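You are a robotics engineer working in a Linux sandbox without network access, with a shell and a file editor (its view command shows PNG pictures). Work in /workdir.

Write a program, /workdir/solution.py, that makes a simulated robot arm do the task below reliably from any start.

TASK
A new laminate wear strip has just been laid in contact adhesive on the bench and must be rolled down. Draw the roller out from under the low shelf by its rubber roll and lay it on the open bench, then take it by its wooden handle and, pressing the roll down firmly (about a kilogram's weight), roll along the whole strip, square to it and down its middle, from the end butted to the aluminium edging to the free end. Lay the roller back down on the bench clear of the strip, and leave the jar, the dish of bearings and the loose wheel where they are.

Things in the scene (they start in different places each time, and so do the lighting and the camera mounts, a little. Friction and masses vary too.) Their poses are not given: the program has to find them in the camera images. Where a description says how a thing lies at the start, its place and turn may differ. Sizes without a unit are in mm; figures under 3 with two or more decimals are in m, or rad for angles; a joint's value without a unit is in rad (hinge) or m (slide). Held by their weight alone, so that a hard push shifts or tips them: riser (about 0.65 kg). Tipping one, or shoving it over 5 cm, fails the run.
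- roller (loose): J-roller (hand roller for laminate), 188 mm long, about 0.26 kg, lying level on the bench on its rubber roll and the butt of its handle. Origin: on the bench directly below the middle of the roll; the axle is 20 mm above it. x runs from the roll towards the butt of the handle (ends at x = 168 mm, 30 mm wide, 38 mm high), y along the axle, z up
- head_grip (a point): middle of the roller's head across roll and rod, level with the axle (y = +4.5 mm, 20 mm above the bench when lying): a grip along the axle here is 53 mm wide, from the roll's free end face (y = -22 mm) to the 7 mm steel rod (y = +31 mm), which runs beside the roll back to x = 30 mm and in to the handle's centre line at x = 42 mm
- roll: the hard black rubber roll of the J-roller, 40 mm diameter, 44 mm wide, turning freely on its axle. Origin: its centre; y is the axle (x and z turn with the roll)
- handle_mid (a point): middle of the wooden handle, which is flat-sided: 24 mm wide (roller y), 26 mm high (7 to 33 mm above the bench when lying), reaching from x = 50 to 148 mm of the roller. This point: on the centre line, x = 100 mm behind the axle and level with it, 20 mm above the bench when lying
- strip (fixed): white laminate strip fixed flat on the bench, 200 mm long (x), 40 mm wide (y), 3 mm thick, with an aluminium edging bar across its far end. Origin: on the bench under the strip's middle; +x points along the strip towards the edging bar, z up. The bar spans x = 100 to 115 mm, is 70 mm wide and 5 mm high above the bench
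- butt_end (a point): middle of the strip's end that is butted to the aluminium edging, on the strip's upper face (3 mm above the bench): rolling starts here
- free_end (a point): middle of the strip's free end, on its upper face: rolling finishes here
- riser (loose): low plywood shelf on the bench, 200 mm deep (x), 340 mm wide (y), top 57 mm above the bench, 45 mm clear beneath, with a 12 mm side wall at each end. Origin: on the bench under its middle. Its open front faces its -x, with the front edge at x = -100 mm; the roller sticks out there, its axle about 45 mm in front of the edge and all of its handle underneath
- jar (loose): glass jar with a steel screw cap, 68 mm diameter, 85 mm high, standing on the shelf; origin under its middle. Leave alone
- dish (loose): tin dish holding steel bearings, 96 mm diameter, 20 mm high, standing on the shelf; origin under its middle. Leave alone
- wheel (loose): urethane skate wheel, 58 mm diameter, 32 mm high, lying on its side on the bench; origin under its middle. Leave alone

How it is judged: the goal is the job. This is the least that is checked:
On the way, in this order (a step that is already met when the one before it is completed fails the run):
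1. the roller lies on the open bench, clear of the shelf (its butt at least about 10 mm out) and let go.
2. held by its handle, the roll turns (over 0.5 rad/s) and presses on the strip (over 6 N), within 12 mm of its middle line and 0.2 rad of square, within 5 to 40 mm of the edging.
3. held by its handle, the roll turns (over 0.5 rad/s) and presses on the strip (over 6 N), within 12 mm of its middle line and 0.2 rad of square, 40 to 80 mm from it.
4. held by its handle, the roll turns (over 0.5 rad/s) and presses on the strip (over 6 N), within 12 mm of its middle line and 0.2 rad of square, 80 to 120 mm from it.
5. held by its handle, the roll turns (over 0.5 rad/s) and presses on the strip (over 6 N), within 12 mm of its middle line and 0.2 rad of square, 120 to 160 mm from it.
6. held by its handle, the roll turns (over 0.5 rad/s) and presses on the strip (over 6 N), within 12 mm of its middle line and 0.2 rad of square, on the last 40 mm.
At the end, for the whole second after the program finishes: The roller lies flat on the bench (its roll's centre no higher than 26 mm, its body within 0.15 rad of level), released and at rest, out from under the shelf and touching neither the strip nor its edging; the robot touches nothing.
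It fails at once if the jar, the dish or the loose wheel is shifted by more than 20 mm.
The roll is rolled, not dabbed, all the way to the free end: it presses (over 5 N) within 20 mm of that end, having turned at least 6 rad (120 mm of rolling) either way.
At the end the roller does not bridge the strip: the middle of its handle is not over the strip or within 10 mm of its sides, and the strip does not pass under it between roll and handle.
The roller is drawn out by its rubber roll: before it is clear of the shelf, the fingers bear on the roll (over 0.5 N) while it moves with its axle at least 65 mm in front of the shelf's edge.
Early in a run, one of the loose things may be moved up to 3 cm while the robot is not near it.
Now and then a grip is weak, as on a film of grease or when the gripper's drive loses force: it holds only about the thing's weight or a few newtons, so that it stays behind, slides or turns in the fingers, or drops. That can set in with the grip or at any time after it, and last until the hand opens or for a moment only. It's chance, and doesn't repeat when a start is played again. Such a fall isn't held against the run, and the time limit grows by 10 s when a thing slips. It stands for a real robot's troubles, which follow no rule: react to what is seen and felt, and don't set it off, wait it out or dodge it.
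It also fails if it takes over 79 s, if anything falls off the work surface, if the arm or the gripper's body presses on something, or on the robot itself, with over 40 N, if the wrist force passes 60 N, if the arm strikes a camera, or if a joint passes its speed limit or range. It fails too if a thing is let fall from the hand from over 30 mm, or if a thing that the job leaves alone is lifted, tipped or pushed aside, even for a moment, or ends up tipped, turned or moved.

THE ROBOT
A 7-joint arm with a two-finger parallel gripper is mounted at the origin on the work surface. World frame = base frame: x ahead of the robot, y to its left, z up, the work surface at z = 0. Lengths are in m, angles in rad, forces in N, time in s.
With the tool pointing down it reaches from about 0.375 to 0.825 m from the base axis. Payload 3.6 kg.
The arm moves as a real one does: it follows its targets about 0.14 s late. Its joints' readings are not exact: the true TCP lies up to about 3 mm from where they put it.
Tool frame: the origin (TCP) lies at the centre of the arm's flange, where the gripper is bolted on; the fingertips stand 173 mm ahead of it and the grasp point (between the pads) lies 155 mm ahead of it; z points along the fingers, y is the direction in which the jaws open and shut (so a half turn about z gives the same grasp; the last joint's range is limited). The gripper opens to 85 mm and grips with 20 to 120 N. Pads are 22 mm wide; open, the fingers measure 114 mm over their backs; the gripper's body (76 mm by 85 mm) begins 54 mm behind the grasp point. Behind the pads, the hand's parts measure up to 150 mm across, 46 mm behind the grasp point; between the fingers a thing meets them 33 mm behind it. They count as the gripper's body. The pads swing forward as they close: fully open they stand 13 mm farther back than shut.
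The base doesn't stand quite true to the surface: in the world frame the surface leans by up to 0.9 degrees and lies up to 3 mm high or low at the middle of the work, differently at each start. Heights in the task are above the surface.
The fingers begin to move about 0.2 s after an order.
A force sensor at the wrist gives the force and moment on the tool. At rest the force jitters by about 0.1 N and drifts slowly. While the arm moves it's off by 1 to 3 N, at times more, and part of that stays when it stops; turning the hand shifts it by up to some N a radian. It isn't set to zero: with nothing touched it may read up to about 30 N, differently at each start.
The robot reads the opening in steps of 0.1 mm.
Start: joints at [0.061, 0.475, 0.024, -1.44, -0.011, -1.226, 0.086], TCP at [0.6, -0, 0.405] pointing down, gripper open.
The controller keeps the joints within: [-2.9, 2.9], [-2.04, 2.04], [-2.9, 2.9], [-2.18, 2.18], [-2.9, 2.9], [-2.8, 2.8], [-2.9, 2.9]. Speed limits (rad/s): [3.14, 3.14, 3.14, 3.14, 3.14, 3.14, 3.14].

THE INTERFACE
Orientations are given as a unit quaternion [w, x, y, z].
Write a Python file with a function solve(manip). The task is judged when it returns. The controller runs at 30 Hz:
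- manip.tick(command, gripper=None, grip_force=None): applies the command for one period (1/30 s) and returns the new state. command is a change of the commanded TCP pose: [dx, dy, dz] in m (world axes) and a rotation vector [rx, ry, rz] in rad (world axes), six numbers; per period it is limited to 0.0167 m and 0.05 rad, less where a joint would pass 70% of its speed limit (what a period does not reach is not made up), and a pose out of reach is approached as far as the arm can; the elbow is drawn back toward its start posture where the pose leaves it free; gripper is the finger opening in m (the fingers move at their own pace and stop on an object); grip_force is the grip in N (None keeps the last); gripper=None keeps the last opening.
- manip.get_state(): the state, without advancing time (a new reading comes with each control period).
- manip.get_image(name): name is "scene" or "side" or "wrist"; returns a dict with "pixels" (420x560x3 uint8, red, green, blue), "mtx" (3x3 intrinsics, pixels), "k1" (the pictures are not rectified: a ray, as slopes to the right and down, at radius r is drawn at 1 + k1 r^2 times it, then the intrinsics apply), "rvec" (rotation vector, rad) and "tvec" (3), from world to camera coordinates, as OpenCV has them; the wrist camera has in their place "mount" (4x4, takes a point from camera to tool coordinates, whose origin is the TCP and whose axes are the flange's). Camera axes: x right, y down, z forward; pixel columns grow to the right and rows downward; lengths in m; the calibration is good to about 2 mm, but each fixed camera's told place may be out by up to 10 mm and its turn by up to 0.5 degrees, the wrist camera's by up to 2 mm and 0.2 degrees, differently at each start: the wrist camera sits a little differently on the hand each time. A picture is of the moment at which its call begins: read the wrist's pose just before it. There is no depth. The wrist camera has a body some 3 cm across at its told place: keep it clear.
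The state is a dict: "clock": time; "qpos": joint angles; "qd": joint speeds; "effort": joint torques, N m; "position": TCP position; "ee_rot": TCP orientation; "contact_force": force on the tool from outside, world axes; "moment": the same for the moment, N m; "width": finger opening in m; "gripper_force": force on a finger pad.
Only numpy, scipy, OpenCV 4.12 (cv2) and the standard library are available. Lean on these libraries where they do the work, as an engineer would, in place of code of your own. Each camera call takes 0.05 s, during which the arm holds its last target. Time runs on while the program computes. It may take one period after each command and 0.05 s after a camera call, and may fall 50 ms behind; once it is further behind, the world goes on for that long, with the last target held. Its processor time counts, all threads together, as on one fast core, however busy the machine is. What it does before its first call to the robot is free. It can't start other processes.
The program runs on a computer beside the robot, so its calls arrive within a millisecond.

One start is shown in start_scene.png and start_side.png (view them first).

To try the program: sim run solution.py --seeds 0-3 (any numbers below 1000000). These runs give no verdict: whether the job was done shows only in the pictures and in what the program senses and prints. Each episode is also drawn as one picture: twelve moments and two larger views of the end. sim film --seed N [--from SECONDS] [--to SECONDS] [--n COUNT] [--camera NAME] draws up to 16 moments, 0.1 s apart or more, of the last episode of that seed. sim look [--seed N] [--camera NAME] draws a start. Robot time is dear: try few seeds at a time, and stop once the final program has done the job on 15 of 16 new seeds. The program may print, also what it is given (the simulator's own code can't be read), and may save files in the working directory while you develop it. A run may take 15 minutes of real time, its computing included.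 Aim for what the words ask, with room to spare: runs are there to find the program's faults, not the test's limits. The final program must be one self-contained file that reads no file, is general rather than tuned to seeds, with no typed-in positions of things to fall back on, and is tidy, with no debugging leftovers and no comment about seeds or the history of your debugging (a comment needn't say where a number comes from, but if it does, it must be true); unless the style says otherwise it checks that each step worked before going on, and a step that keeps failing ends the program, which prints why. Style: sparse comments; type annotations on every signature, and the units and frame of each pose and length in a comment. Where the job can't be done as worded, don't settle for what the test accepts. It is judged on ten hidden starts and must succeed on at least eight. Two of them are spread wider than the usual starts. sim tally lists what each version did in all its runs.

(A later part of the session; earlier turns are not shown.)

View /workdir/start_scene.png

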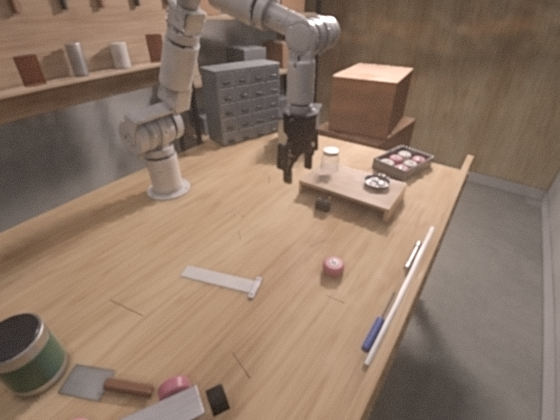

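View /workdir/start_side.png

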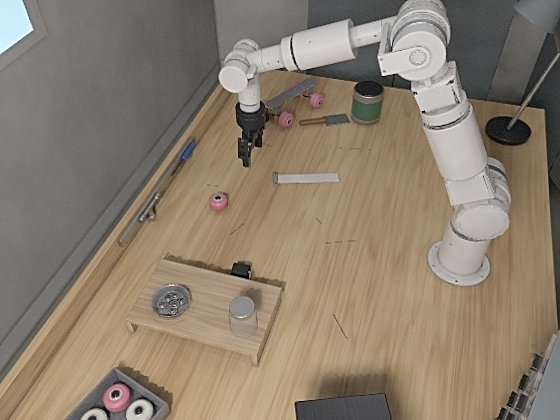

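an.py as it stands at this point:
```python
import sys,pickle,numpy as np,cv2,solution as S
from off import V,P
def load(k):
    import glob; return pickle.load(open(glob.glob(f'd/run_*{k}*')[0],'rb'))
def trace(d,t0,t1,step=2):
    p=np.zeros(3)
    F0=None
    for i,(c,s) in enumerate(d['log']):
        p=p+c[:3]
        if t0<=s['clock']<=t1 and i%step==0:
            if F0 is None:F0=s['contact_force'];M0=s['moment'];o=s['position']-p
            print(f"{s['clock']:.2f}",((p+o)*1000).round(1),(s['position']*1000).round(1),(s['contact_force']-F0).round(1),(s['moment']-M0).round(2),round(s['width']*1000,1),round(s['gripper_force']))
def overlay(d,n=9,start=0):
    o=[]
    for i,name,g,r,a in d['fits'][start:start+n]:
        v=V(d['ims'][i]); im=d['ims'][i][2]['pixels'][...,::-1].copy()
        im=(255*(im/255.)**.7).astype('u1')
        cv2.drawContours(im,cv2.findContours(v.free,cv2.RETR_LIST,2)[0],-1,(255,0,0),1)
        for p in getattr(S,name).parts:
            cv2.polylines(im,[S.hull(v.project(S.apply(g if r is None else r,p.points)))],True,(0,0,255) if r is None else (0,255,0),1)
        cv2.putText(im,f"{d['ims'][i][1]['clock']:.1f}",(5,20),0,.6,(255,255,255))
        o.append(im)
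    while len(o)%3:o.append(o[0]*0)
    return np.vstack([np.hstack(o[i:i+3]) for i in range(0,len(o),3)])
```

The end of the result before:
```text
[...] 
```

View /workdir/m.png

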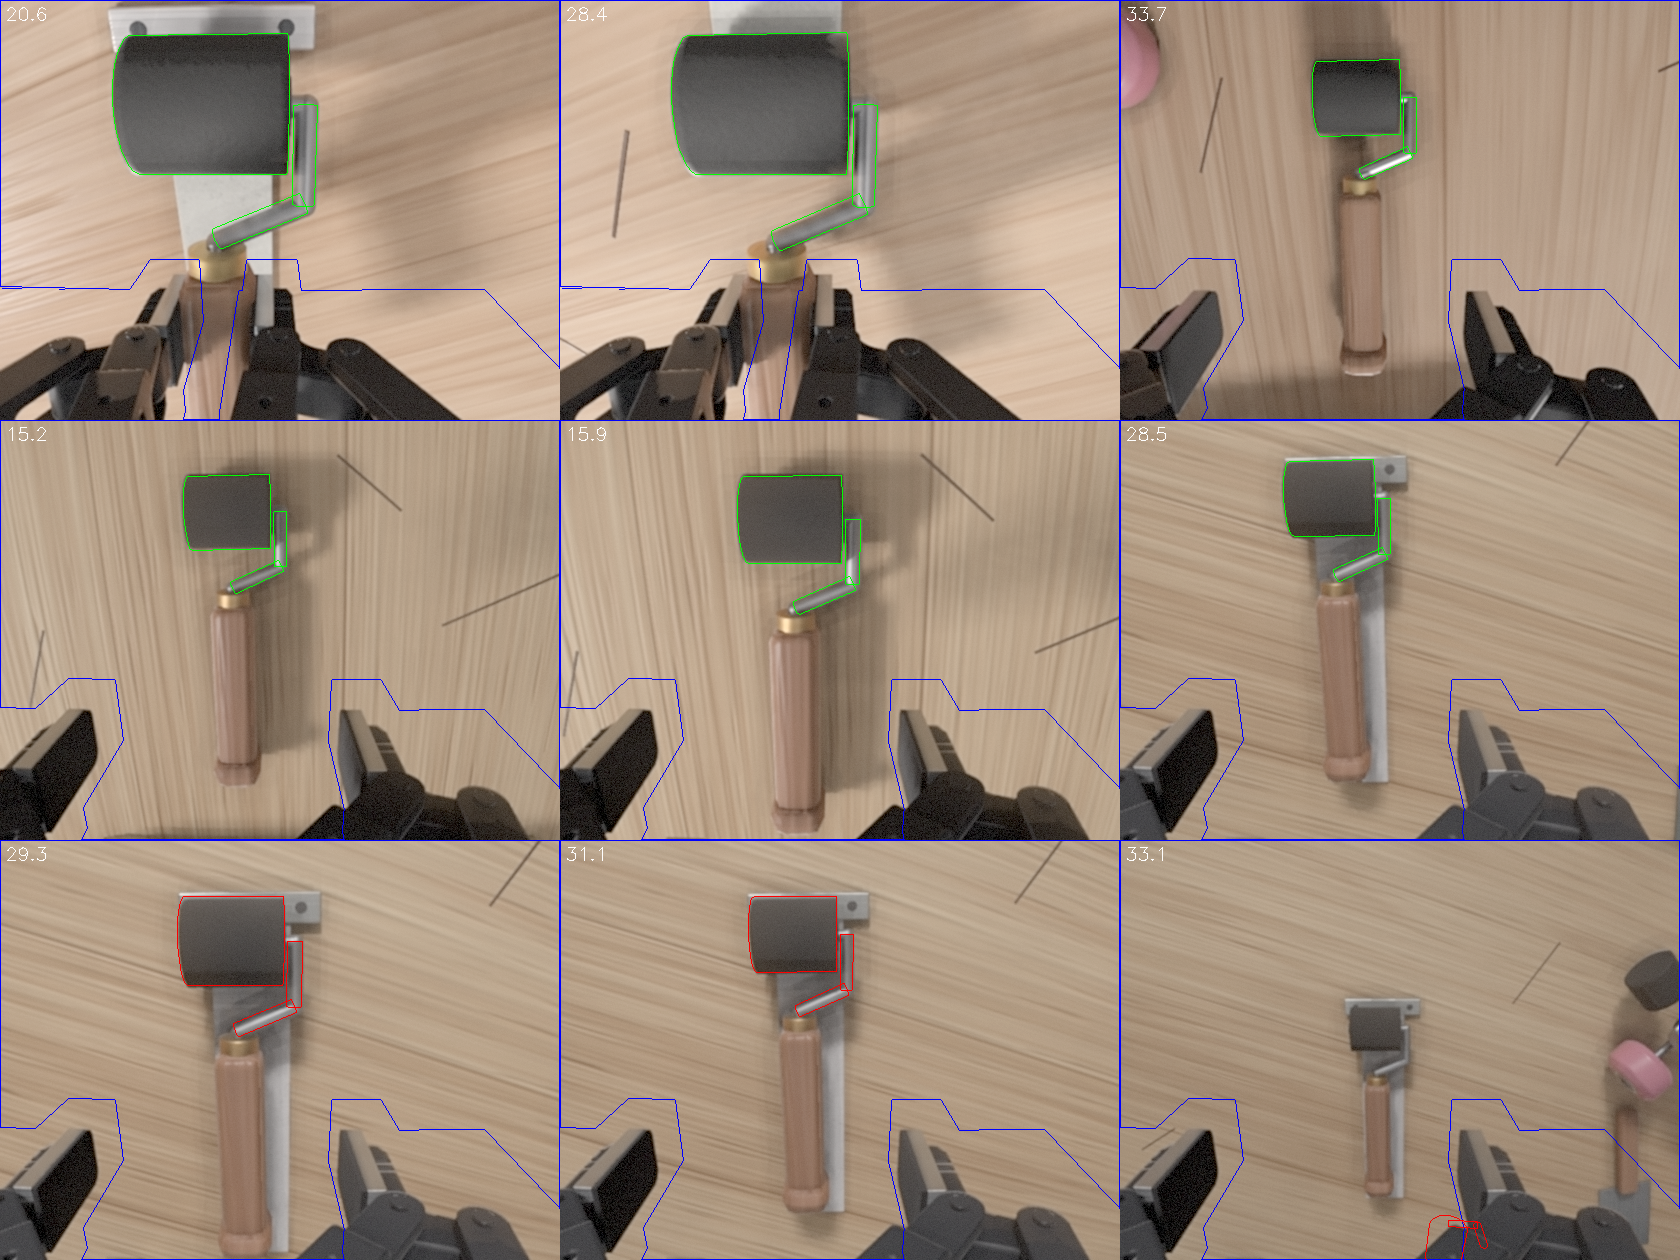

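```bash
cd /workdir; python3 -c "
from an import *
b=load('155376')
np.set_printoptions(linewidth=200)
for c,s in b['log']:
  if 21.2<s['clock']<23.5 or 26.5<s['clock']<28.6: print(round(s['clock'],2),(np.array(c)*1000).round(1),(s['position']*1000).round(1),s['qpos'].round(3),s['qd'][[0,2,4]].round(2))
"
```

```text
21.23 [ 0.9 -1.5  0.1  1.   1.3 10.1] [ 574.5 -241.5  215.6] [-0.463  0.729  0.264 -1.562 -0.336 -1.108 -0.285] [-0.05  0.   -0.09]
21.27 [ 0.7 -1.3  0.1  0.8  1.1  8.6] [ 575.8 -243.5  215.7] [-0.464  0.732  0.264 -1.556 -0.339 -1.112 -0.301] [-0.03 -0.   -0.07]
21.3 [ 0.6 -1.   0.   0.7  0.9  7. ] [ 577.1 -245.   215.7] [-0.465  0.735  0.263 -1.55  -0.341 -1.115 -0.316] [-0.02 -0.01 -0.05]
21.33 [ 0.5 -0.8  0.   0.5  0.7  5.5] [ 578.2 -246.5  215.8] [-0.466  0.737  0.263 -1.545 -0.342 -1.117 -0.33 ] [-0.01 -0.03 -0.04]
21.37 [ 0.3 -0.6  0.   0.4  0.5  3.9] [ 579.1 -247.8  215.9] [-0.466  0.739  0.261 -1.541 -0.344 -1.12  -0.342] [ 0.   -0.05 -0.03]
21.4 [ 0.2 -0.3  0.   0.2  0.3  2.4] [ 579.8 -249.1  215.9] [-0.466  0.741  0.26  -1.537 -0.344 -1.121 -0.352] [-0.   -0.04 -0.01]
21.43 [ 0.1 -0.1  0.   0.1  0.1  0.8] [ 580.3 -250.3  216. ] [-0.466  0.743  0.258 -1.533 -0.344 -1.123 -0.361] [ 0.01 -0.06  0.  ]
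21.47 [ 0.   0.  -0.1 -0.   0.   0. ] [ 580.7 -251.3  215.8] [-0.465  0.745  0.256 -1.53  -0.344 -1.125 -0.368] [ 0.03 -0.09 -0.  ]
21.5 [ 0.   0.  -0.3  0.  -0.  -0. ] [ 580.9 -252.1  215.6] [-0.464  0.746  0.253 -1.528 -0.344 -1.126 -0.374] [ 0.04 -0.08 -0.  ]
21.53 [ 0.   0.  -0.6  0.   0.  -0. ] [ 581.1 -252.5  215.3] [-0.462  0.748  0.25  -1.526 -0.344 -1.127 -0.378] [ 0.07 -0.09  0.02]
21.57 [ 0.   0.  -0.7  0.   0.   0. ] [ 581.5 -252.4  214.9] [-0.459  0.749  0.247 -1.525 -0.343 -1.127 -0.382] [ 0.08 -0.08  0.06]
21.6 [ 0.   0.  -0.8  0.   0.   0. ] [ 581.8 -251.8  214.3] [-0.457  0.751  0.244 -1.523 -0.341 -1.127 -0.385] [ 0.09 -0.08  0.06]
21.63 [ 0.   0.  -0.9  0.   0.   0. ] [ 582.1 -251.1  213.6] [-0.454  0.752  0.241 -1.522 -0.339 -1.127 -0.387] [ 0.09 -0.08  0.06]
21.67 [ 0.  -0.  -0.9  0.  -0.   0. ] [ 582.4 -250.3  212.8] [-0.451  0.754  0.239 -1.522 -0.337 -1.127 -0.389] [ 0.09 -0.07  0.06]
21.7 [ 0.   0.  -0.8  0.   0.  -0. ] [ 582.8 -249.3  211.8] [-0.448  0.755  0.237 -1.521 -0.334 -1.126 -0.391] [ 0.09 -0.06  0.06]
21.73 [ 0.   0.  -0.7  0.   0.   0. ] [ 583.4 -248.2  210.7] [-0.445  0.757  0.235 -1.521 -0.332 -1.124 -0.393] [ 0.08 -0.04  0.06]
21.77 [ 0.   0.  -0.6  0.   0.  -0. ] [ 583.9 -247.2  209.7] [-0.441  0.759  0.232 -1.52  -0.33  -1.122 -0.394] [ 0.11 -0.11  0.05]
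21.8 [ 0.   0.  -0.3  0.   0.   0. ] [ 584.2 -246.5  208.8] [-0.438  0.76   0.228 -1.52  -0.328 -1.12  -0.396] [ 0.11 -0.11  0.06]
21.83 [ 0.   0.  -0.1  0.   0.  -0. ] [ 584.4 -245.8  207.9] [-0.434  0.762  0.224 -1.519 -0.326 -1.119 -0.397] [ 0.1  -0.11  0.06]
21.87 [0 0 0 0 0 0] [ 584.7 -245.2  207.2] [-0.431  0.763  0.221 -1.519 -0.324 -1.117 -0.399] [ 0.1  -0.11  0.06]
21.9 [0 0 0 0 0 0] [ 584.9 -244.7  206.7] [-0.428  0.764  0.217 -1.518 -0.322 -1.116 -0.4  ] [ 0.09 -0.1   0.06]
21.93 [0 0 0 0 0 0] [ 585.  -244.3  206.3] [-0.425  0.765  0.214 -1.518 -0.32  -1.115 -0.402] [ 0.08 -0.1   0.06]
21.97 [0 0 0 0 0 0] [ 585.2 -243.9  206.1] [-0.422  0.765  0.21  -1.517 -0.318 -1.114 -0.403] [ 0.08 -0.1   0.06]
22.0 [0 0 0 0 0 0] [ 585.3 -243.7  205.9] [-0.42   0.766  0.207 -1.516 -0.316 -1.114 -0.405] [ 0.07 -0.09  0.06]
22.03 [0 0 0 0 0 0] [ 585.4 -243.6  205.9] [-0.418  0.766  0.204 -1.516 -0.314 -1.113 -0.406] [ 0.05 -0.08  0.07]
22.07 [0 0 0 0 0 0] [ 585.2 -243.9  205.8] [-0.416  0.767  0.201 -1.515 -0.312 -1.113 -0.408] [ 0.04 -0.1   0.05]
22.1 [0 0 0 0 0 0] [ 585.  -244.6  205.8] [-0.415  0.767  0.198 -1.514 -0.31  -1.112 -0.41 ] [ 0.03 -0.09  0.06]
22.13 [0 0 0 0 0 0] [ 584.7 -245.2  205.8] [-0.414  0.767  0.195 -1.513 -0.308 -1.112 -0.411] [ 0.03 -0.09  0.06]
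22.17 [-1.2 -2.8 -0.1  0.  -0.9 -4.3] [ 584.4 -245.8  205.8] [-0.414  0.768  0.192 -1.513 -0.306 -1.112 -0.413] [ 0.02 -0.09  0.06]
22.2 [0 0 0 0 0 0] [ 584.1 -246.5  205.8] [-0.413  0.768  0.189 -1.512 -0.304 -1.111 -0.414] [ 0.02 -0.09  0.06]
22.23 [0 0 0 0 0 0] [ 583.8 -247.2  205.7] [-0.412  0.768  0.186 -1.511 -0.302 -1.111 -0.416] [ 0.02 -0.09  0.06]
22.27 [0 0 0 0 0 0] [ 583.5 -248.   205.7] [-0.412  0.769  0.183 -1.511 -0.3   -1.11  -0.418] [ 0.01 -0.09  0.06]
22.3 [0 0 0 0 0 0] [ 583.1 -248.8  205.7] [-0.411  0.769  0.18  -1.51  -0.298 -1.11  -0.42 ] [ 0.01 -0.09  0.06]
22.33 [0 0 0 0 0 0] [ 582.8 -249.7  205.7] [-0.411  0.769  0.177 -1.51  -0.296 -1.109 -0.421] [ 0.01 -0.08  0.06]
22.37 [0 0 0 0 0 0] [ 582.4 -250.6  205.7] [-0.411  0.77   0.175 -1.509 -0.294 -1.109 -0.423] [ 0.01 -0.08  0.06]
22.4 [0 0 0 0 0 0] [ 582.  -251.4  205.7] [-0.41   0.77   0.172 -1.508 -0.292 -1.109 -0.424] [ 0.   -0.08  0.05]
22.43 [0 0 0 0 0 0] [ 581.7 -252.3  205.7] [-0.41   0.77   0.17  -1.508 -0.291 -1.108 -0.426] [ 0.   -0.08  0.05]
22.47 [0 0 0 0 0 0] [ 581.3 -253.2  205.7] [-0.41   0.771  0.167 -1.507 -0.289 -1.108 -0.427] [ 0.   -0.07  0.05]
22.5 [ 1.1  2.6  0.   0.1 -0.   4.6] [ 580.9 -254.1  205.7] [-0.41   0.771  0.165 -1.506 -0.287 -1.108 -0.428] [ 0.02 -0.09  0.05]
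22.53 [ 1.1  2.6  0.   0.1 -0.   4.6] [ 580.6 -254.7  205.7] [-0.409  0.771  0.161 -1.506 -0.286 -1.108 -0.43 ] [ 0.08 -0.13  0.04]
22.57 [0 0 0 0 0 0] [ 580.5 -254.4  205.8] [-0.406  0.771  0.157 -1.505 -0.284 -1.108 -0.431] [ 0.1  -0.1   0.04]
22.6 [0 0 0 0 0 0] [ 580.9 -253.4  205.9] [-0.402  0.772  0.154 -1.505 -0.283 -1.108 -0.432] [ 0.11 -0.05  0.04]
22.63 [0 0 0 0 0 0] [ 581.8 -251.5  205.9] [-0.399  0.772  0.154 -1.504 -0.282 -1.107 -0.433] [0.1  0.01 0.04]
22.67 [0 0 0 0 0 0] [ 583.1 -248.9  205.7] [-0.395  0.772  0.155 -1.504 -0.28  -1.107 -0.434] [0.09 0.07 0.04]
22.7 [0 0 0 0 0 0] [ 584.3 -246.5  205.6] [-0.391  0.772  0.154 -1.503 -0.278 -1.107 -0.435] [ 0.15 -0.06  0.03]
22.73 [0 0 0 0 0 0] [ 585.2 -244.2  205.6] [-0.386  0.773  0.152 -1.503 -0.277 -1.107 -0.436] [ 0.15 -0.06  0.04]
22.77 [0 0 0 0 0 0] [ 586.1 -242.1  205.6] [-0.381  0.773  0.15  -1.502 -0.276 -1.107 -0.438] [ 0.15 -0.07  0.04]
22.8 [0 0 0 0 0 0] [ 586.8 -240.2  205.6] [-0.377  0.773  0.149 -1.502 -0.274 -1.106 -0.439] [ 0.07 -0.02  0.08]
22.83 [0 0 0 0 0 0] [ 587.  -239.9  205.6] [-0.375  0.773  0.147 -1.501 -0.272 -1.106 -0.44 ] [ 0.03 -0.08  0.03]
22.87 [-1.2 -2.7  0.1 -0.7  0.4 -4.4] [ 586.7 -240.7  205.6] [-0.374  0.774  0.144 -1.501 -0.271 -1.106 -0.442] [ 0.01 -0.09  0.03]
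22.9 [-1.2 -2.7  0.1 -0.7  0.4 -4.4] [ 586.2 -241.7  205.7] [-0.374  0.774  0.141 -1.5   -0.27  -1.106 -0.443] [ 0.   -0.08  0.05]
22.93 [-1.2 -2.7  0.1 -0.7  0.4 -4.4] [ 585.7 -242.8  205.7] [-0.374  0.774  0.138 -1.5   -0.268 -1.106 -0.444] [-0.   -0.09  0.05]
22.97 [0 0 0 0 0 0] [ 585.2 -244.1  205.7] [-0.374  0.775  0.135 -1.499 -0.266 -1.106 -0.446] [-0.02 -0.09  0.05]
23.0 [0 0 0 0 0 0] [ 584.5 -245.7  205.8] [-0.375  0.775  0.132 -1.498 -0.265 -1.105 -0.447] [-0.03 -0.09  0.04]
23.03 [0 0 0 0 0 0] [ 583.7 -247.6  205.8] [-0.376  0.775  0.129 -1.498 -0.263 -1.105 -0.448] [-0.04 -0.09  0.04]
23.07 [0 0 0 0 0 0] [ 582.9 -249.4  205.8] [-0.378  0.776  0.126 -1.497 -0.262 -1.105 -0.45 ] [-0.04 -0.08  0.04]
23.1 [0 0 0 0 0 0] [ 582.1 -251.2  205.9] [-0.379  0.776  0.124 -1.497 -0.26  -1.105 -0.451] [-0.05 -0.07  0.04]
23.13 [0 0 0 0 0 0] [ 581.4 -252.9  205.9] [-0.381  0.776  0.122 -1.496 -0.259 -1.105 -0.452] [-0.05 -0.06  0.04]
23.17 [0 0 0 0 0 0] [ 580.6 -254.7  205.9] [-0.383  0.776  0.12  -1.496 -0.258 -1.105 -0.453] [-0.05 -0.06  0.04]
23.2 [0 0 0 0 0 0] [ 579.8 -256.5  205.9] [-0.384  0.777  0.118 -1.495 -0.256 -1.105 -0.454] [-0.03 -0.08  0.04]
23.23 [0 0 0 0 0 0] [ 579.2 -257.7  206. ] [-0.384  0.777  0.114 -1.495 -0.255 -1.105 -0.455] [ 0.03 -0.1   0.03]
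23.27 [ 1.5  3.3 -0.1  1.2 -0.6  5.3] [ 579.  -257.9  206. ] [-0.384  0.777  0.113 -1.494 -0.254 -1.105 -0.456] [ 0.03 -0.02  0.04]
23.3 [ 1.5  3.3 -0.1  1.2 -0.6  5.3] [ 579.4 -257.2  205.9] [-0.382  0.778  0.112 -1.494 -0.253 -1.104 -0.457] [ 0.07 -0.03  0.04]
23.33 [ 1.5  3.3 -0.1  1.2 -0.6  5.3] [ 580.1 -255.8  205.8] [-0.379  0.778  0.111 -1.494 -0.251 -1.104 -0.458] [ 0.1  -0.02  0.04]
23.37 [0 0 0 0 0 0] [ 581.  -253.8  205.8] [-0.376  0.778  0.111 -1.493 -0.25  -1.104 -0.459] [ 0.12 -0.01  0.04]
23.4 [-0.1 -0.  -0.   0.3 -0.8 -0. ] [ 582.1 -251.3  205.7] [-0.371  0.778  0.111 -1.493 -0.249 -1.104 -0.46 ] [0.13 0.   0.04]
23.43 [-0.4 -0.1 -0.1  0.8 -2.5 -0. ] [ 583.4 -248.6  205.7] [-0.367  0.778  0.11  -1.493 -0.247 -1.103 -0.46 ] [ 0.14 -0.01  0.04]
23.47 [-0.7 -0.2 -0.2  1.3 -4.1 -0. ] [ 584.4 -246.1  205.6] [-0.362  0.778  0.11  -1.493 -0.246 -1.103 -0.461] [ 0.14 -0.03  0.04]
26.53 [0.  0.  4.4 0.  0.  0. ] [ 544.8 -256.5  205.7] [-0.397  0.689  0.05  -1.649 -0.044 -0.805 -0.654] [ 0.01 -0.01  0.03]
26.57 [0.  0.  3.3 0.  0.  0. ] [ 545.  -256.6  211.5] [-0.397  0.681  0.049 -1.645 -0.043 -0.815 -0.655] [ 0.01 -0.01  0.03]
26.6 [0. 0. 2. 0. 0. 0.] [ 545.1 -256.6  216.9] [-0.396  0.673  0.049 -1.642 -0.042 -0.825 -0.656] [ 0.   -0.01  0.03]
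26.63 [0.  0.  0.7 0.  0.  0. ] [ 545.1 -256.6  221.7] [-0.396  0.667  0.049 -1.639 -0.041 -0.834 -0.657] [ 0.01 -0.01  0.03]
26.67 [0 0 0 0 0 0] [ 545.1 -256.6  225.7] [-0.396  0.661  0.048 -1.637 -0.041 -0.841 -0.657] [ 0.01 -0.01  0.02]
26.7 [ 0.   0.   0.9  0.  -0.   0. ] [ 545.1 -256.6  228.8] [-0.396  0.657  0.048 -1.635 -0.04  -0.847 -0.658] [ 0.01 -0.01  0.02]
26.73 [ 0.   0.   2.7  0.  -0.   0. ] [ 545.1 -256.6  230.9] [-0.396  0.654  0.048 -1.634 -0.039 -0.851 -0.658] [ 0.01 -0.01  0.02]
26.77 [ 0.   0.   4.2  0.  -0.   0. ] [ 544.9 -256.5  232.5] [-0.395  0.652  0.047 -1.633 -0.039 -0.854 -0.659] [ 0.01 -0.01  0.02]
26.8 [ 0.   0.   5.5  0.  -0.   0. ] [ 544.7 -256.4  234.2] [-0.395  0.65   0.047 -1.632 -0.038 -0.859 -0.659] [ 0.01 -0.01  0.02]
26.83 [ 0.   0.   6.4  0.  -0.   0. ] [ 544.6 -256.3  236.5] [-0.395  0.647  0.047 -1.63  -0.037 -0.864 -0.66 ] [ 0.01 -0.01  0.02]
26.87 [ 0.   0.   6.9  0.  -0.   0. ] [ 544.5 -256.3  239.8] [-0.395  0.642  0.046 -1.628 -0.036 -0.872 -0.661] [ 0.   -0.01  0.02]
26.9 [ 0.   0.   6.9  0.  -0.  -0. ] [ 544.5 -256.3  244.2] [-0.395  0.637  0.046 -1.624 -0.036 -0.881 -0.661] [ 0.   -0.    0.02]
26.93 [ 0.   0.   6.4  0.  -0.   0. ] [ 544.6 -256.4  249.6] [-0.395  0.63   0.046 -1.62  -0.035 -0.891 -0.662] [ 0.   -0.    0.02]
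26.97 [ 0.   0.   5.5  0.  -0.   0. ] [ 544.7 -256.4  255.5] [-0.394  0.622  0.046 -1.615 -0.035 -0.903 -0.662] [ 0.   -0.    0.02]
27.0 [ 0.   0.   4.2  0.  -0.   0. ] [ 544.9 -256.5  261.7] [-0.394  0.615  0.046 -1.61  -0.034 -0.915 -0.663] [ 0.   -0.    0.02]
27.03 [ 0.   0.   2.7  0.  -0.   0. ] [ 545.  -256.5  267.8] [-0.394  0.607  0.046 -1.605 -0.033 -0.927 -0.663] [ 0.   -0.    0.02]
27.07 [ 0.   0.   0.9  0.  -0.   0. ] [ 545.  -256.6  273.4] [-0.394  0.6    0.046 -1.6   -0.033 -0.937 -0.664] [ 0.   -0.    0.02]
27.1 [0 0 0 0 0 0] [ 545.1 -256.6  278.1] [-0.394  0.595  0.046 -1.596 -0.032 -0.946 -0.664] [ 0.   -0.01  0.02]
27.13 [0 0 0 0 0 0] [ 545.1 -256.6  281.8] [-0.394  0.59   0.045 -1.593 -0.032 -0.953 -0.665] [ 0.01 -0.01  0.01]
27.17 [0 0 0 0 0 0] [ 545.1 -256.6  284.2] [-0.394  0.587  0.045 -1.591 -0.031 -0.958 -0.665] [ 0.01 -0.01  0.01]
27.2 [0 0 0 0 0 0] [ 545.  -256.5  285.6] [-0.394  0.586  0.045 -1.59  -0.031 -0.962 -0.665] [ 0.01 -0.01  0.01]
27.23 [0 0 0 0 0 0] [ 544.9 -256.5  286.4] [-0.393  0.585  0.044 -1.589 -0.03  -0.964 -0.666] [ 0.01 -0.01  0.01]
27.27 [0 0 0 0 0 0] [ 544.8 -256.4  286.8] [-0.393  0.584  0.044 -1.588 -0.03  -0.965 -0.666] [ 0.01 -0.01  0.01]
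27.3 [0 0 0 0 0 0] [ 544.7 -256.4  287. ] [-0.393  0.584  0.044 -1.588 -0.03  -0.966 -0.666] [ 0.01 -0.01  0.01]
27.33 [0 0 0 0 0 0] [ 544.7 -256.4  287.1] [-0.393  0.584  0.043 -1.588 -0.029 -0.967 -0.667] [ 0.01 -0.01  0.01]
27.37 [0 0 0 0 0 0] [ 544.7 -256.4  287.2] [-0.392  0.584  0.043 -1.588 -0.029 -0.967 -0.667] [ 0.01 -0.01  0.01]
27.4 [-1.4 -3.1  0.2  0.4  0.7 -5.1] [ 544.7 -256.4  287.3] [-0.392  0.584  0.042 -1.587 -0.029 -0.968 -0.667] [ 0.01 -0.01  0.01]
27.43 [-1.4 -3.1  0.2  0.4  0.7 -5.1] [ 544.7 -256.4  287.4] [-0.392  0.584  0.042 -1.587 -0.028 -0.968 -0.667] [ 0.01 -0.02  0.02]
27.47 [-1.4 -3.1  0.2  0.4  0.7 -5.1] [ 544.6 -256.6  287.6] [-0.391  0.584  0.041 -1.587 -0.028 -0.968 -0.668] [ 0.01 -0.03  0.02]
27.5 [-1.4 -3.1  0.2  0.4  0.7 -5.1] [ 544.5 -256.9  287.9] [-0.391  0.584  0.04  -1.586 -0.027 -0.969 -0.669] [ 0.01 -0.04  0.03]
27.53 [0 0 0 0 0 0] [ 544.4 -257.4  288.2] [-0.391  0.584  0.038 -1.585 -0.026 -0.971 -0.67 ] [ 0.   -0.04  0.03]
27.57 [0 0 0 0 0 0] [ 544.3 -258.   288.6] [-0.392  0.584  0.037 -1.584 -0.025 -0.972 -0.671] [-0.05  0.    0.05]
27.6 [0 0 0 0 0 0] [ 543.7 -259.7  288.9] [-0.394  0.584  0.037 -1.583 -0.024 -0.972 -0.672] [-0.09 -0.04  0.01]
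27.63 [0 0 0 0 0 0] [ 542.6 -262.1  289.2] [-0.397  0.584  0.035 -1.582 -0.024 -0.973 -0.673] [-0.1  -0.04  0.01]
27.67 [0 0 0 0 0 0] [ 541.4 -264.4  289.4] [-0.401  0.584  0.034 -1.582 -0.023 -0.974 -0.674] [-0.11 -0.03  0.01]
27.7 [0 0 0 0 0 0] [ 540.3 -266.7  289.5] [-0.405  0.584  0.034 -1.581 -0.023 -0.974 -0.674] [-0.12 -0.02  0.01]
27.73 [0 0 0 0 0 0] [ 539.2 -269.   289.6] [-0.409  0.584  0.033 -1.581 -0.022 -0.974 -0.674] [-0.12 -0.01  0.01]
27.77 [0 0 0 0 0 0] [ 538.1 -271.1  289.7] [-0.411  0.584  0.031 -1.581 -0.022 -0.974 -0.675] [-0.   -0.11 -0.  ]
27.8 [0 0 0 0 0 0] [ 537.4 -272.   290. ] [-0.411  0.584  0.029 -1.581 -0.022 -0.975 -0.675] [-0.01 -0.01  0.01]
27.83 [ 0.9  1.5 -1.   1.6  0.7  2.8] [ 537.6 -271.8  289.9] [-0.411  0.584  0.029 -1.581 -0.022 -0.975 -0.675] [-0.    0.05  0.01]
27.87 [ 0.9  1.5 -1.   1.6  0.7  2.8] [ 538.4 -270.6  289.8] [-0.411  0.584  0.031 -1.58  -0.021 -0.974 -0.675] [ 0.06 -0.01  0.05]
27.9 [0 0 0 0 0 0] [ 538.9 -269.6  289.8] [-0.409  0.584  0.031 -1.58  -0.021 -0.974 -0.676] [ 0.06 -0.    0.02]
27.93 [0 0 0 0 0 0] [ 539.4 -268.6  289.8] [-0.407  0.584  0.031 -1.58  -0.02  -0.974 -0.676] [0.05 0.   0.01]
27.97 [0 0 0 0 0 0] [ 539.8 -267.7  289.5] [-0.405  0.585  0.031 -1.58  -0.02  -0.974 -0.676] [0.05 0.   0.01]
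28.0 [0 0 0 0 0 0] [ 540.2 -266.8  289.1] [-0.404  0.585  0.031 -1.58  -0.02  -0.975 -0.676] [ 0.04 -0.    0.01]
28.03 [0 0 0 0 0 0] [ 540.6 -266.1  288.7] [-0.403  0.586  0.031 -1.58  -0.019 -0.975 -0.677] [ 0.04 -0.    0.01]
28.07 [0 0 0 0 0 0] [ 541.  -265.5  288.4] [-0.401  0.587  0.031 -1.58  -0.019 -0.975 -0.677] [ 0.03 -0.    0.01]
28.1 [0 0 0 0 0 0] [ 541.3 -265.   288.2] [-0.4    0.587  0.031 -1.58  -0.019 -0.975 -0.677] [ 0.03 -0.    0.01]
28.13 [0 0 0 0 0 0] [ 541.6 -264.6  287.9] [-0.4    0.587  0.031 -1.58  -0.019 -0.975 -0.677] [0.01 0.01 0.01]
28.17 [0 0 0 0 0 0] [ 541.7 -264.5  287.7] [-0.4    0.588  0.031 -1.58  -0.018 -0.975 -0.677] [-0.01 -0.    0.  ]
28.2 [-1.2 -2.2  0.1 -1.1  0.2 -4. ] [ 541.6 -264.7  287.5] [-0.4    0.588  0.031 -1.58  -0.018 -0.975 -0.677] [-0.01  0.    0.  ]
28.23 [-1.2 -2.2  0.1 -1.1  0.2 -4. ] [ 541.5 -264.9  287.4] [-0.4    0.589  0.031 -1.58  -0.018 -0.975 -0.678] [-0.01 -0.    0.01]
28.27 [0 0 0 0 0 0] [ 541.4 -265.2  287.2] [-0.401  0.589  0.031 -1.58  -0.018 -0.975 -0.678] [-0.02  0.    0.  ]
28.3 [0 0 0 0 0 0] [ 541.2 -265.5  287.1] [-0.401  0.589  0.031 -1.58  -0.018 -0.975 -0.678] [-0.01 -0.02  0.  ]
28.33 [0 0 0 0 0 0] [ 541.  -266.   287.1] [-0.401  0.589  0.03  -1.58  -0.018 -0.975 -0.678] [-0.01 -0.03  0.  ]
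28.37 [0 0 0 0 0 0] [ 540.6 -266.6  287. ] [-0.402  0.589  0.029 -1.58  -0.017 -0.975 -0.678] [-0.02 -0.02  0.  ]
28.4 [0 0 0 0 0 0] [ 540.2 -267.3  287. ] [-0.403  0.589  0.028 -1.58  -0.017 -0.975 -0.679] [-0.02 -0.02  0.01]
28.43 [0 0 0 0 0 0] [ 539.9 -268.   287. ] [-0.404  0.59   0.028 -1.579 -0.017 -0.975 -0.679] [-0.03 -0.02  0.  ]
28.47 [0 0 0 0 0 0] [ 539.5 -268.7  287. ] [-0.404  0.59   0.027 -1.579 -0.017 -0.975 -0.679] [-0.03 -0.02  0.01]
28.5 [0 0 0 0 0 0] [ 539.1 -269.4  287. ] [-0.405  0.59   0.027 -1.579 -0.017 -0.975 -0.679] [-0.03 -0.02  0.01]
28.53 [0 0 0 0 0 0] [ 538.7 -270.2  286.9] [-0.406  0.59   0.026 -1.579 -0.017 -0.975 -0.679] [-0.03 -0.01  0.01]
```

```bash
cd /workdir; python3 -c "import matplotlib" ; cat >> an.py <<'E'
def plot(series,t,W=1700,H=210):
    o=[]
    for name,Y,lo,hi in series:
        im=np.full((H,W,3),255,'u1'); Y=np.atleast_2d(np.array(Y).T)
        X=(t-t[0])/(t[-1]-t[0])*(W-1)
        for s in range(int(t[0])+1,int(t[-1])+1):
            x=int(np.interp(s,t,X)); cv2.line(im,(x,0),(x,H),(225,)*3); cv2.putText(im,str(s),(x,H-3),0,.35,(0,0,0))
        for v in np.linspace(lo,hi,5):
            y=int((hi-v)/(hi-lo)*(H-1)); cv2.line(im,(0,y),(W,y),(190,)*3); cv2.putText(im,f'{v:g}',(0,max(y,10)),0,.4,(0,0,0))
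        for y,c in zip(Y,[(0,0,255),(0,160,0),(255,0,0),(0,0,0)]):
            cv2.polylines(im,[np.c_[X,(hi-y)/(hi-lo)*(H-1)].astype('i4')],False,c,1,cv2.LINE_AA)
        cv2.putText(im,name,(50,15),0,.5,(0,0,0)); o.append(im)
    return np.vstack(o)
def errs(d):
    t=np.array([s['clock'] for c,s in d['log']]); C=np.cumsum([c[:3] for c,s in d['log']],0)+[.6,0,.405]
    g=lambda k:np.array([s[k] for c,s in d['log']]); p=g('position')
    e=p-np.array([np.interp(t-.13,t,c) for c in C.T]).T
    r=p[:,:2]/np.linalg.norm(p[:,:2],axis=1)[:,None]
    return t,np.c_[(e[:,:2]*r).sum(1),e[:,1]*r[:,0]-e[:,0]*r[:,1],e[:,2]]*1000,g
E
python3 -c "
from an import *
o=[]
for k in('287030','155376'):
  t,e,g=errs(load(k))
  o.append(plot([('err rad tan z',e,-16,16),('qd1 qd3',g('qd')[:,[0,2]],-.3,.3),('eff1, 3',g('effort')[:,[0,2]],-20,20)],t))
cv2.imwrite('m.png',np.vstack(o))"
```

View /workdir/m.png

```text
Traceback (most recent call last):
  File "<string>", line 1, in <module>
    import matplotlib
ModuleNotFoundError: No module named 'matplotlib'
```

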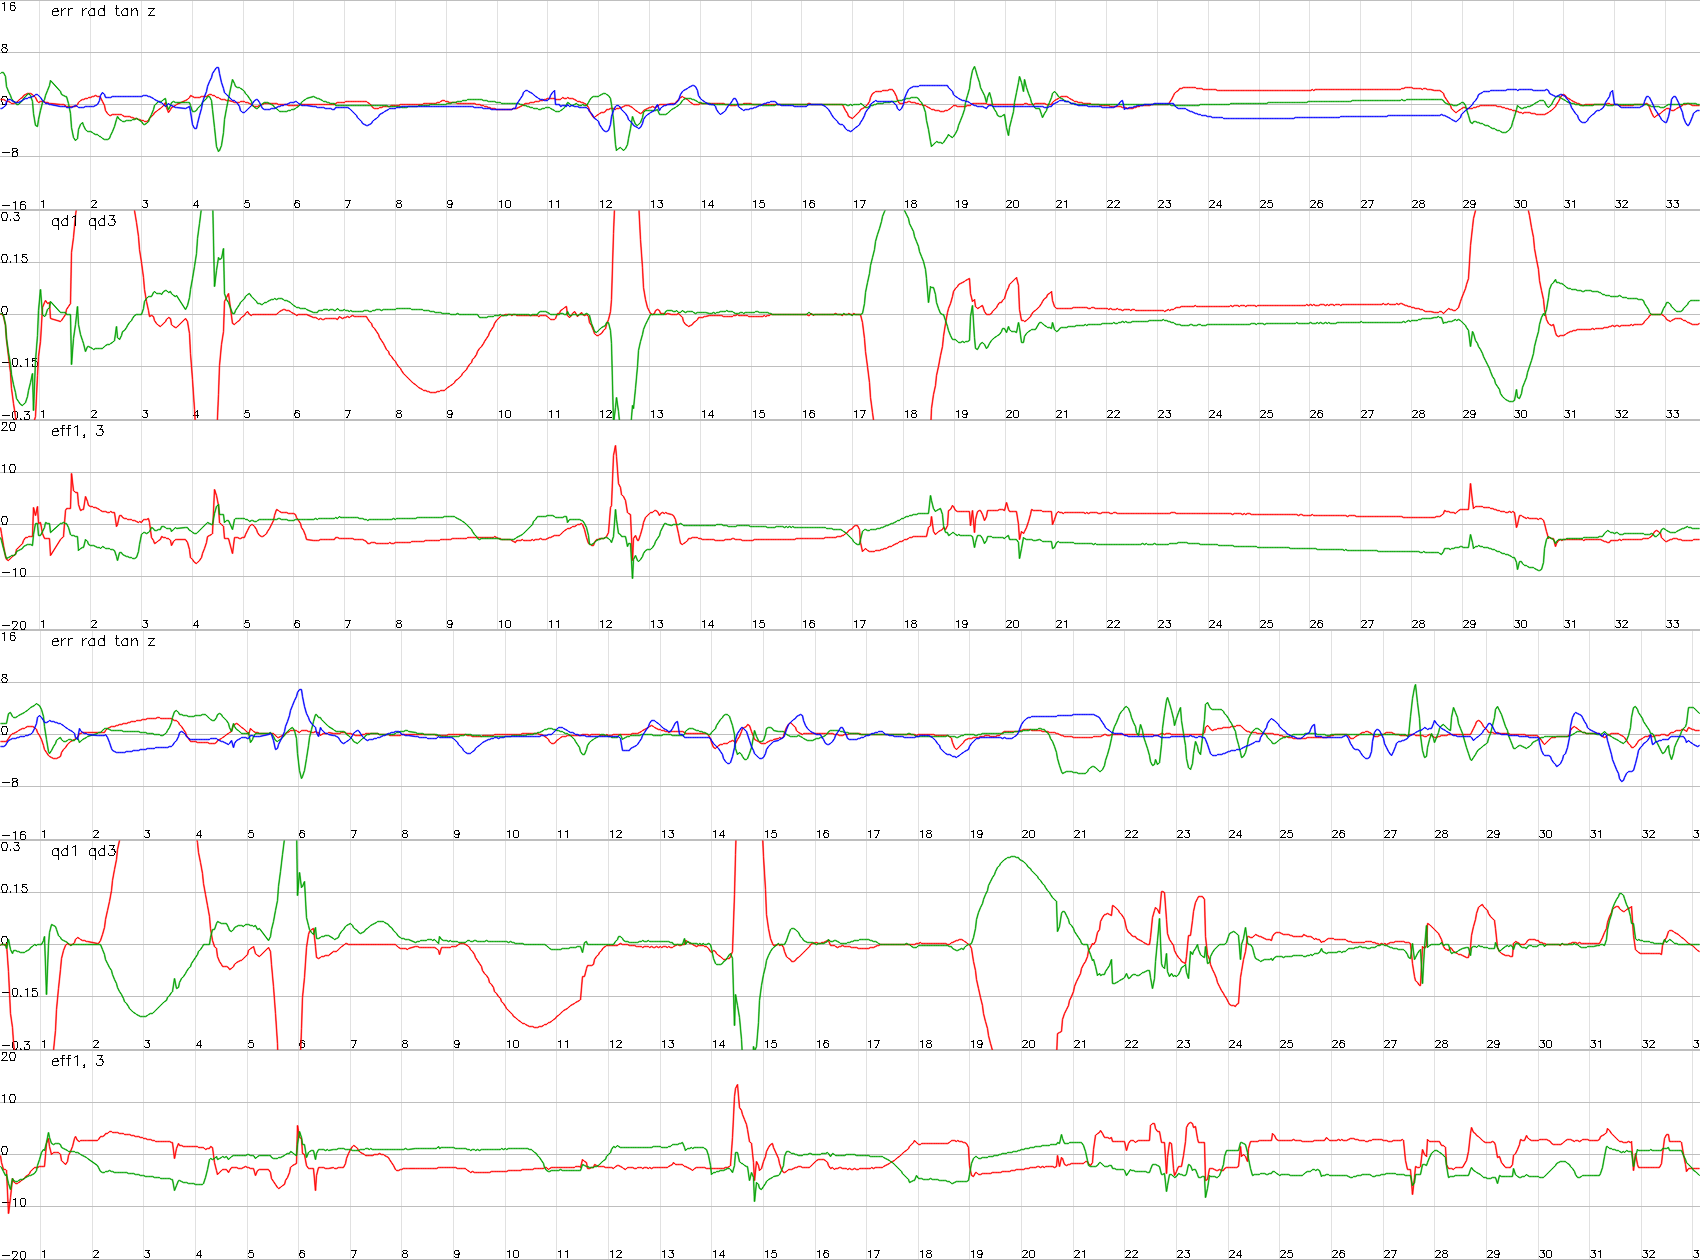

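```bash
cd /workdir; cat > kin.py <<'E'
from an import *
from scipy.spatial.transform import Rotation as Rot
from scipy.optimize import least_squares
import itertools
L=[s for k in('287030','155376') for c,s in load(k)['log'][::20]]
Q=np.array([s['qpos'] for s in L]);Pp=np.array([s['position'] for s in L]);Rr=Rot.from_quat([np.roll(s['ee_rot'],-1) for s in L])
def chain(Q,sg):
    R=Rot.identity(len(Q));o=[R]
    for i,a in enumerate('zyzyzyz'): R=R*Rot.from_euler(a,sg[i]*Q[:,i]); o.append(R)
    return o
best=min(itertools.product((1,-1),repeat=7),key=lambda sg:np.std((chain(Q,sg)[-1].inv()*Rr).as_matrix(),axis=0).sum())
o=chain(Q,best); off=(o[-1].inv()*Rr).mean(); print(best,off.as_rotvec(),np.std((o[-1].inv()*Rr).as_matrix(),axis=0).sum())
def A(Q):
    o=chain(Q,best); return np.concatenate([o[0].as_matrix()[...,2:]]+[o[i].as_matrix()[...,[0,2]] for i in(2,4,6)],2).reshape(-1,7)
x,res,*_=np.linalg.lstsq(A(Q),Pp.ravel(),rcond=None);print(x,res)
def ik(T):
    q0=np.array([np.arctan2(T[1,3],T[0,3]),.6,0,-1.8,0,-.7,0.]); q0[6]=q0[0]-S.yaw_of(T)
    def f(q): return np.r_[A(q[None])@x-T[:3,3],.3*((chain(q[None],best)[-1]*off)[0].inv()*Rot.from_matrix(T[:3,:3])).as_rotvec(),.01*q[2]]
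    return least_squares(f,q0).x
for tilt in(0,.26,.35):
  for r in(.3,.33,.36,.39):
    print('roll at',r,tilt,ik(S.pose((r,0,.023),np.pi,-tilt)@S.HANDLE_GRIP).round(2))
for r in(.33,.36,.39,.75,.8): print('head',r,ik(S.pose((r,0,.02),np.pi/2)@S.HEAD_GRIP).round(2))
for r in(.7,.75,.8): print('far',r,ik(S.pose((r,0,.023),np.pi,-.26)@S.HANDLE_GRIP).round(2))
E
python3 kin.py
```

```text
(1, 1, 1, -1, 1, -1, 1) [0.    0.    3.141] 1.7080669450255614e-15
[ 0.119 -0.028  0.505  0.011  0.4   -0.01   0.036] [0.17]
roll at 0.3 0 [ 0.    0.32  0.   -2.57  0.   -0.25  0.  ]
roll at 0.33 0 [ 0.    0.35  0.   -2.5   0.   -0.29  0.  ]
roll at 0.36 0 [ 0.    0.38 -0.   -2.43  0.   -0.33  0.  ]
roll at 0.39 0 [ 0.    0.41 -0.   -2.36  0.   -0.37  0.  ]
roll at 0.3 0.26 [-0.    0.33 -0.   -2.43 -0.   -0.64  0.  ]
roll at 0.33 0.26 [ 0.    0.36 -0.   -2.36 -0.   -0.67  0.  ]
roll at 0.36 0.26 [ 0.    0.4   0.   -2.29 -0.   -0.71  0.  ]
roll at 0.39 0.26 [ 0.    0.43  0.   -2.22 -0.   -0.75  0.  ]
roll at 0.3 0.35 [-0.    0.35 -0.   -2.39 -0.   -0.76  0.  ]
roll at 0.33 0.35 [ 0.    0.38 -0.   -2.32 -0.   -0.79  0.  ]
roll at 0.36 0.35 [ 0.    0.42  0.   -2.25 -0.   -0.83  0.  ]
roll at 0.39 0.35 [ 0.    0.45  0.   -2.17  0.   -0.86  0.  ]
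head 0.33 [-0.15  0.45 -0.   -2.34  0.66 -0.49  0.81]
head 0.36 [-0.14  0.48  0.   -2.27  0.62 -0.53  0.87]
head 0.39 [-0.13  0.51 -0.   -2.2   0.59 -0.56  0.92]
head 0.75 [-0.07  0.98  0.   -1.15  0.34 -1.07  1.32]
head 0.8 [-0.07  1.07  0.   -0.94  0.33 -1.17  1.37]
far 0.7 [ 0.    0.84  0.   -1.36 -0.   -1.2   0.  ]
far 0.75 [ 0.    0.92  0.   -1.19 -0.   -1.29  0.  ]
far 0.8 [ 0.    1.02 -0.   -0.98  0.   -1.4   0.  ]
```

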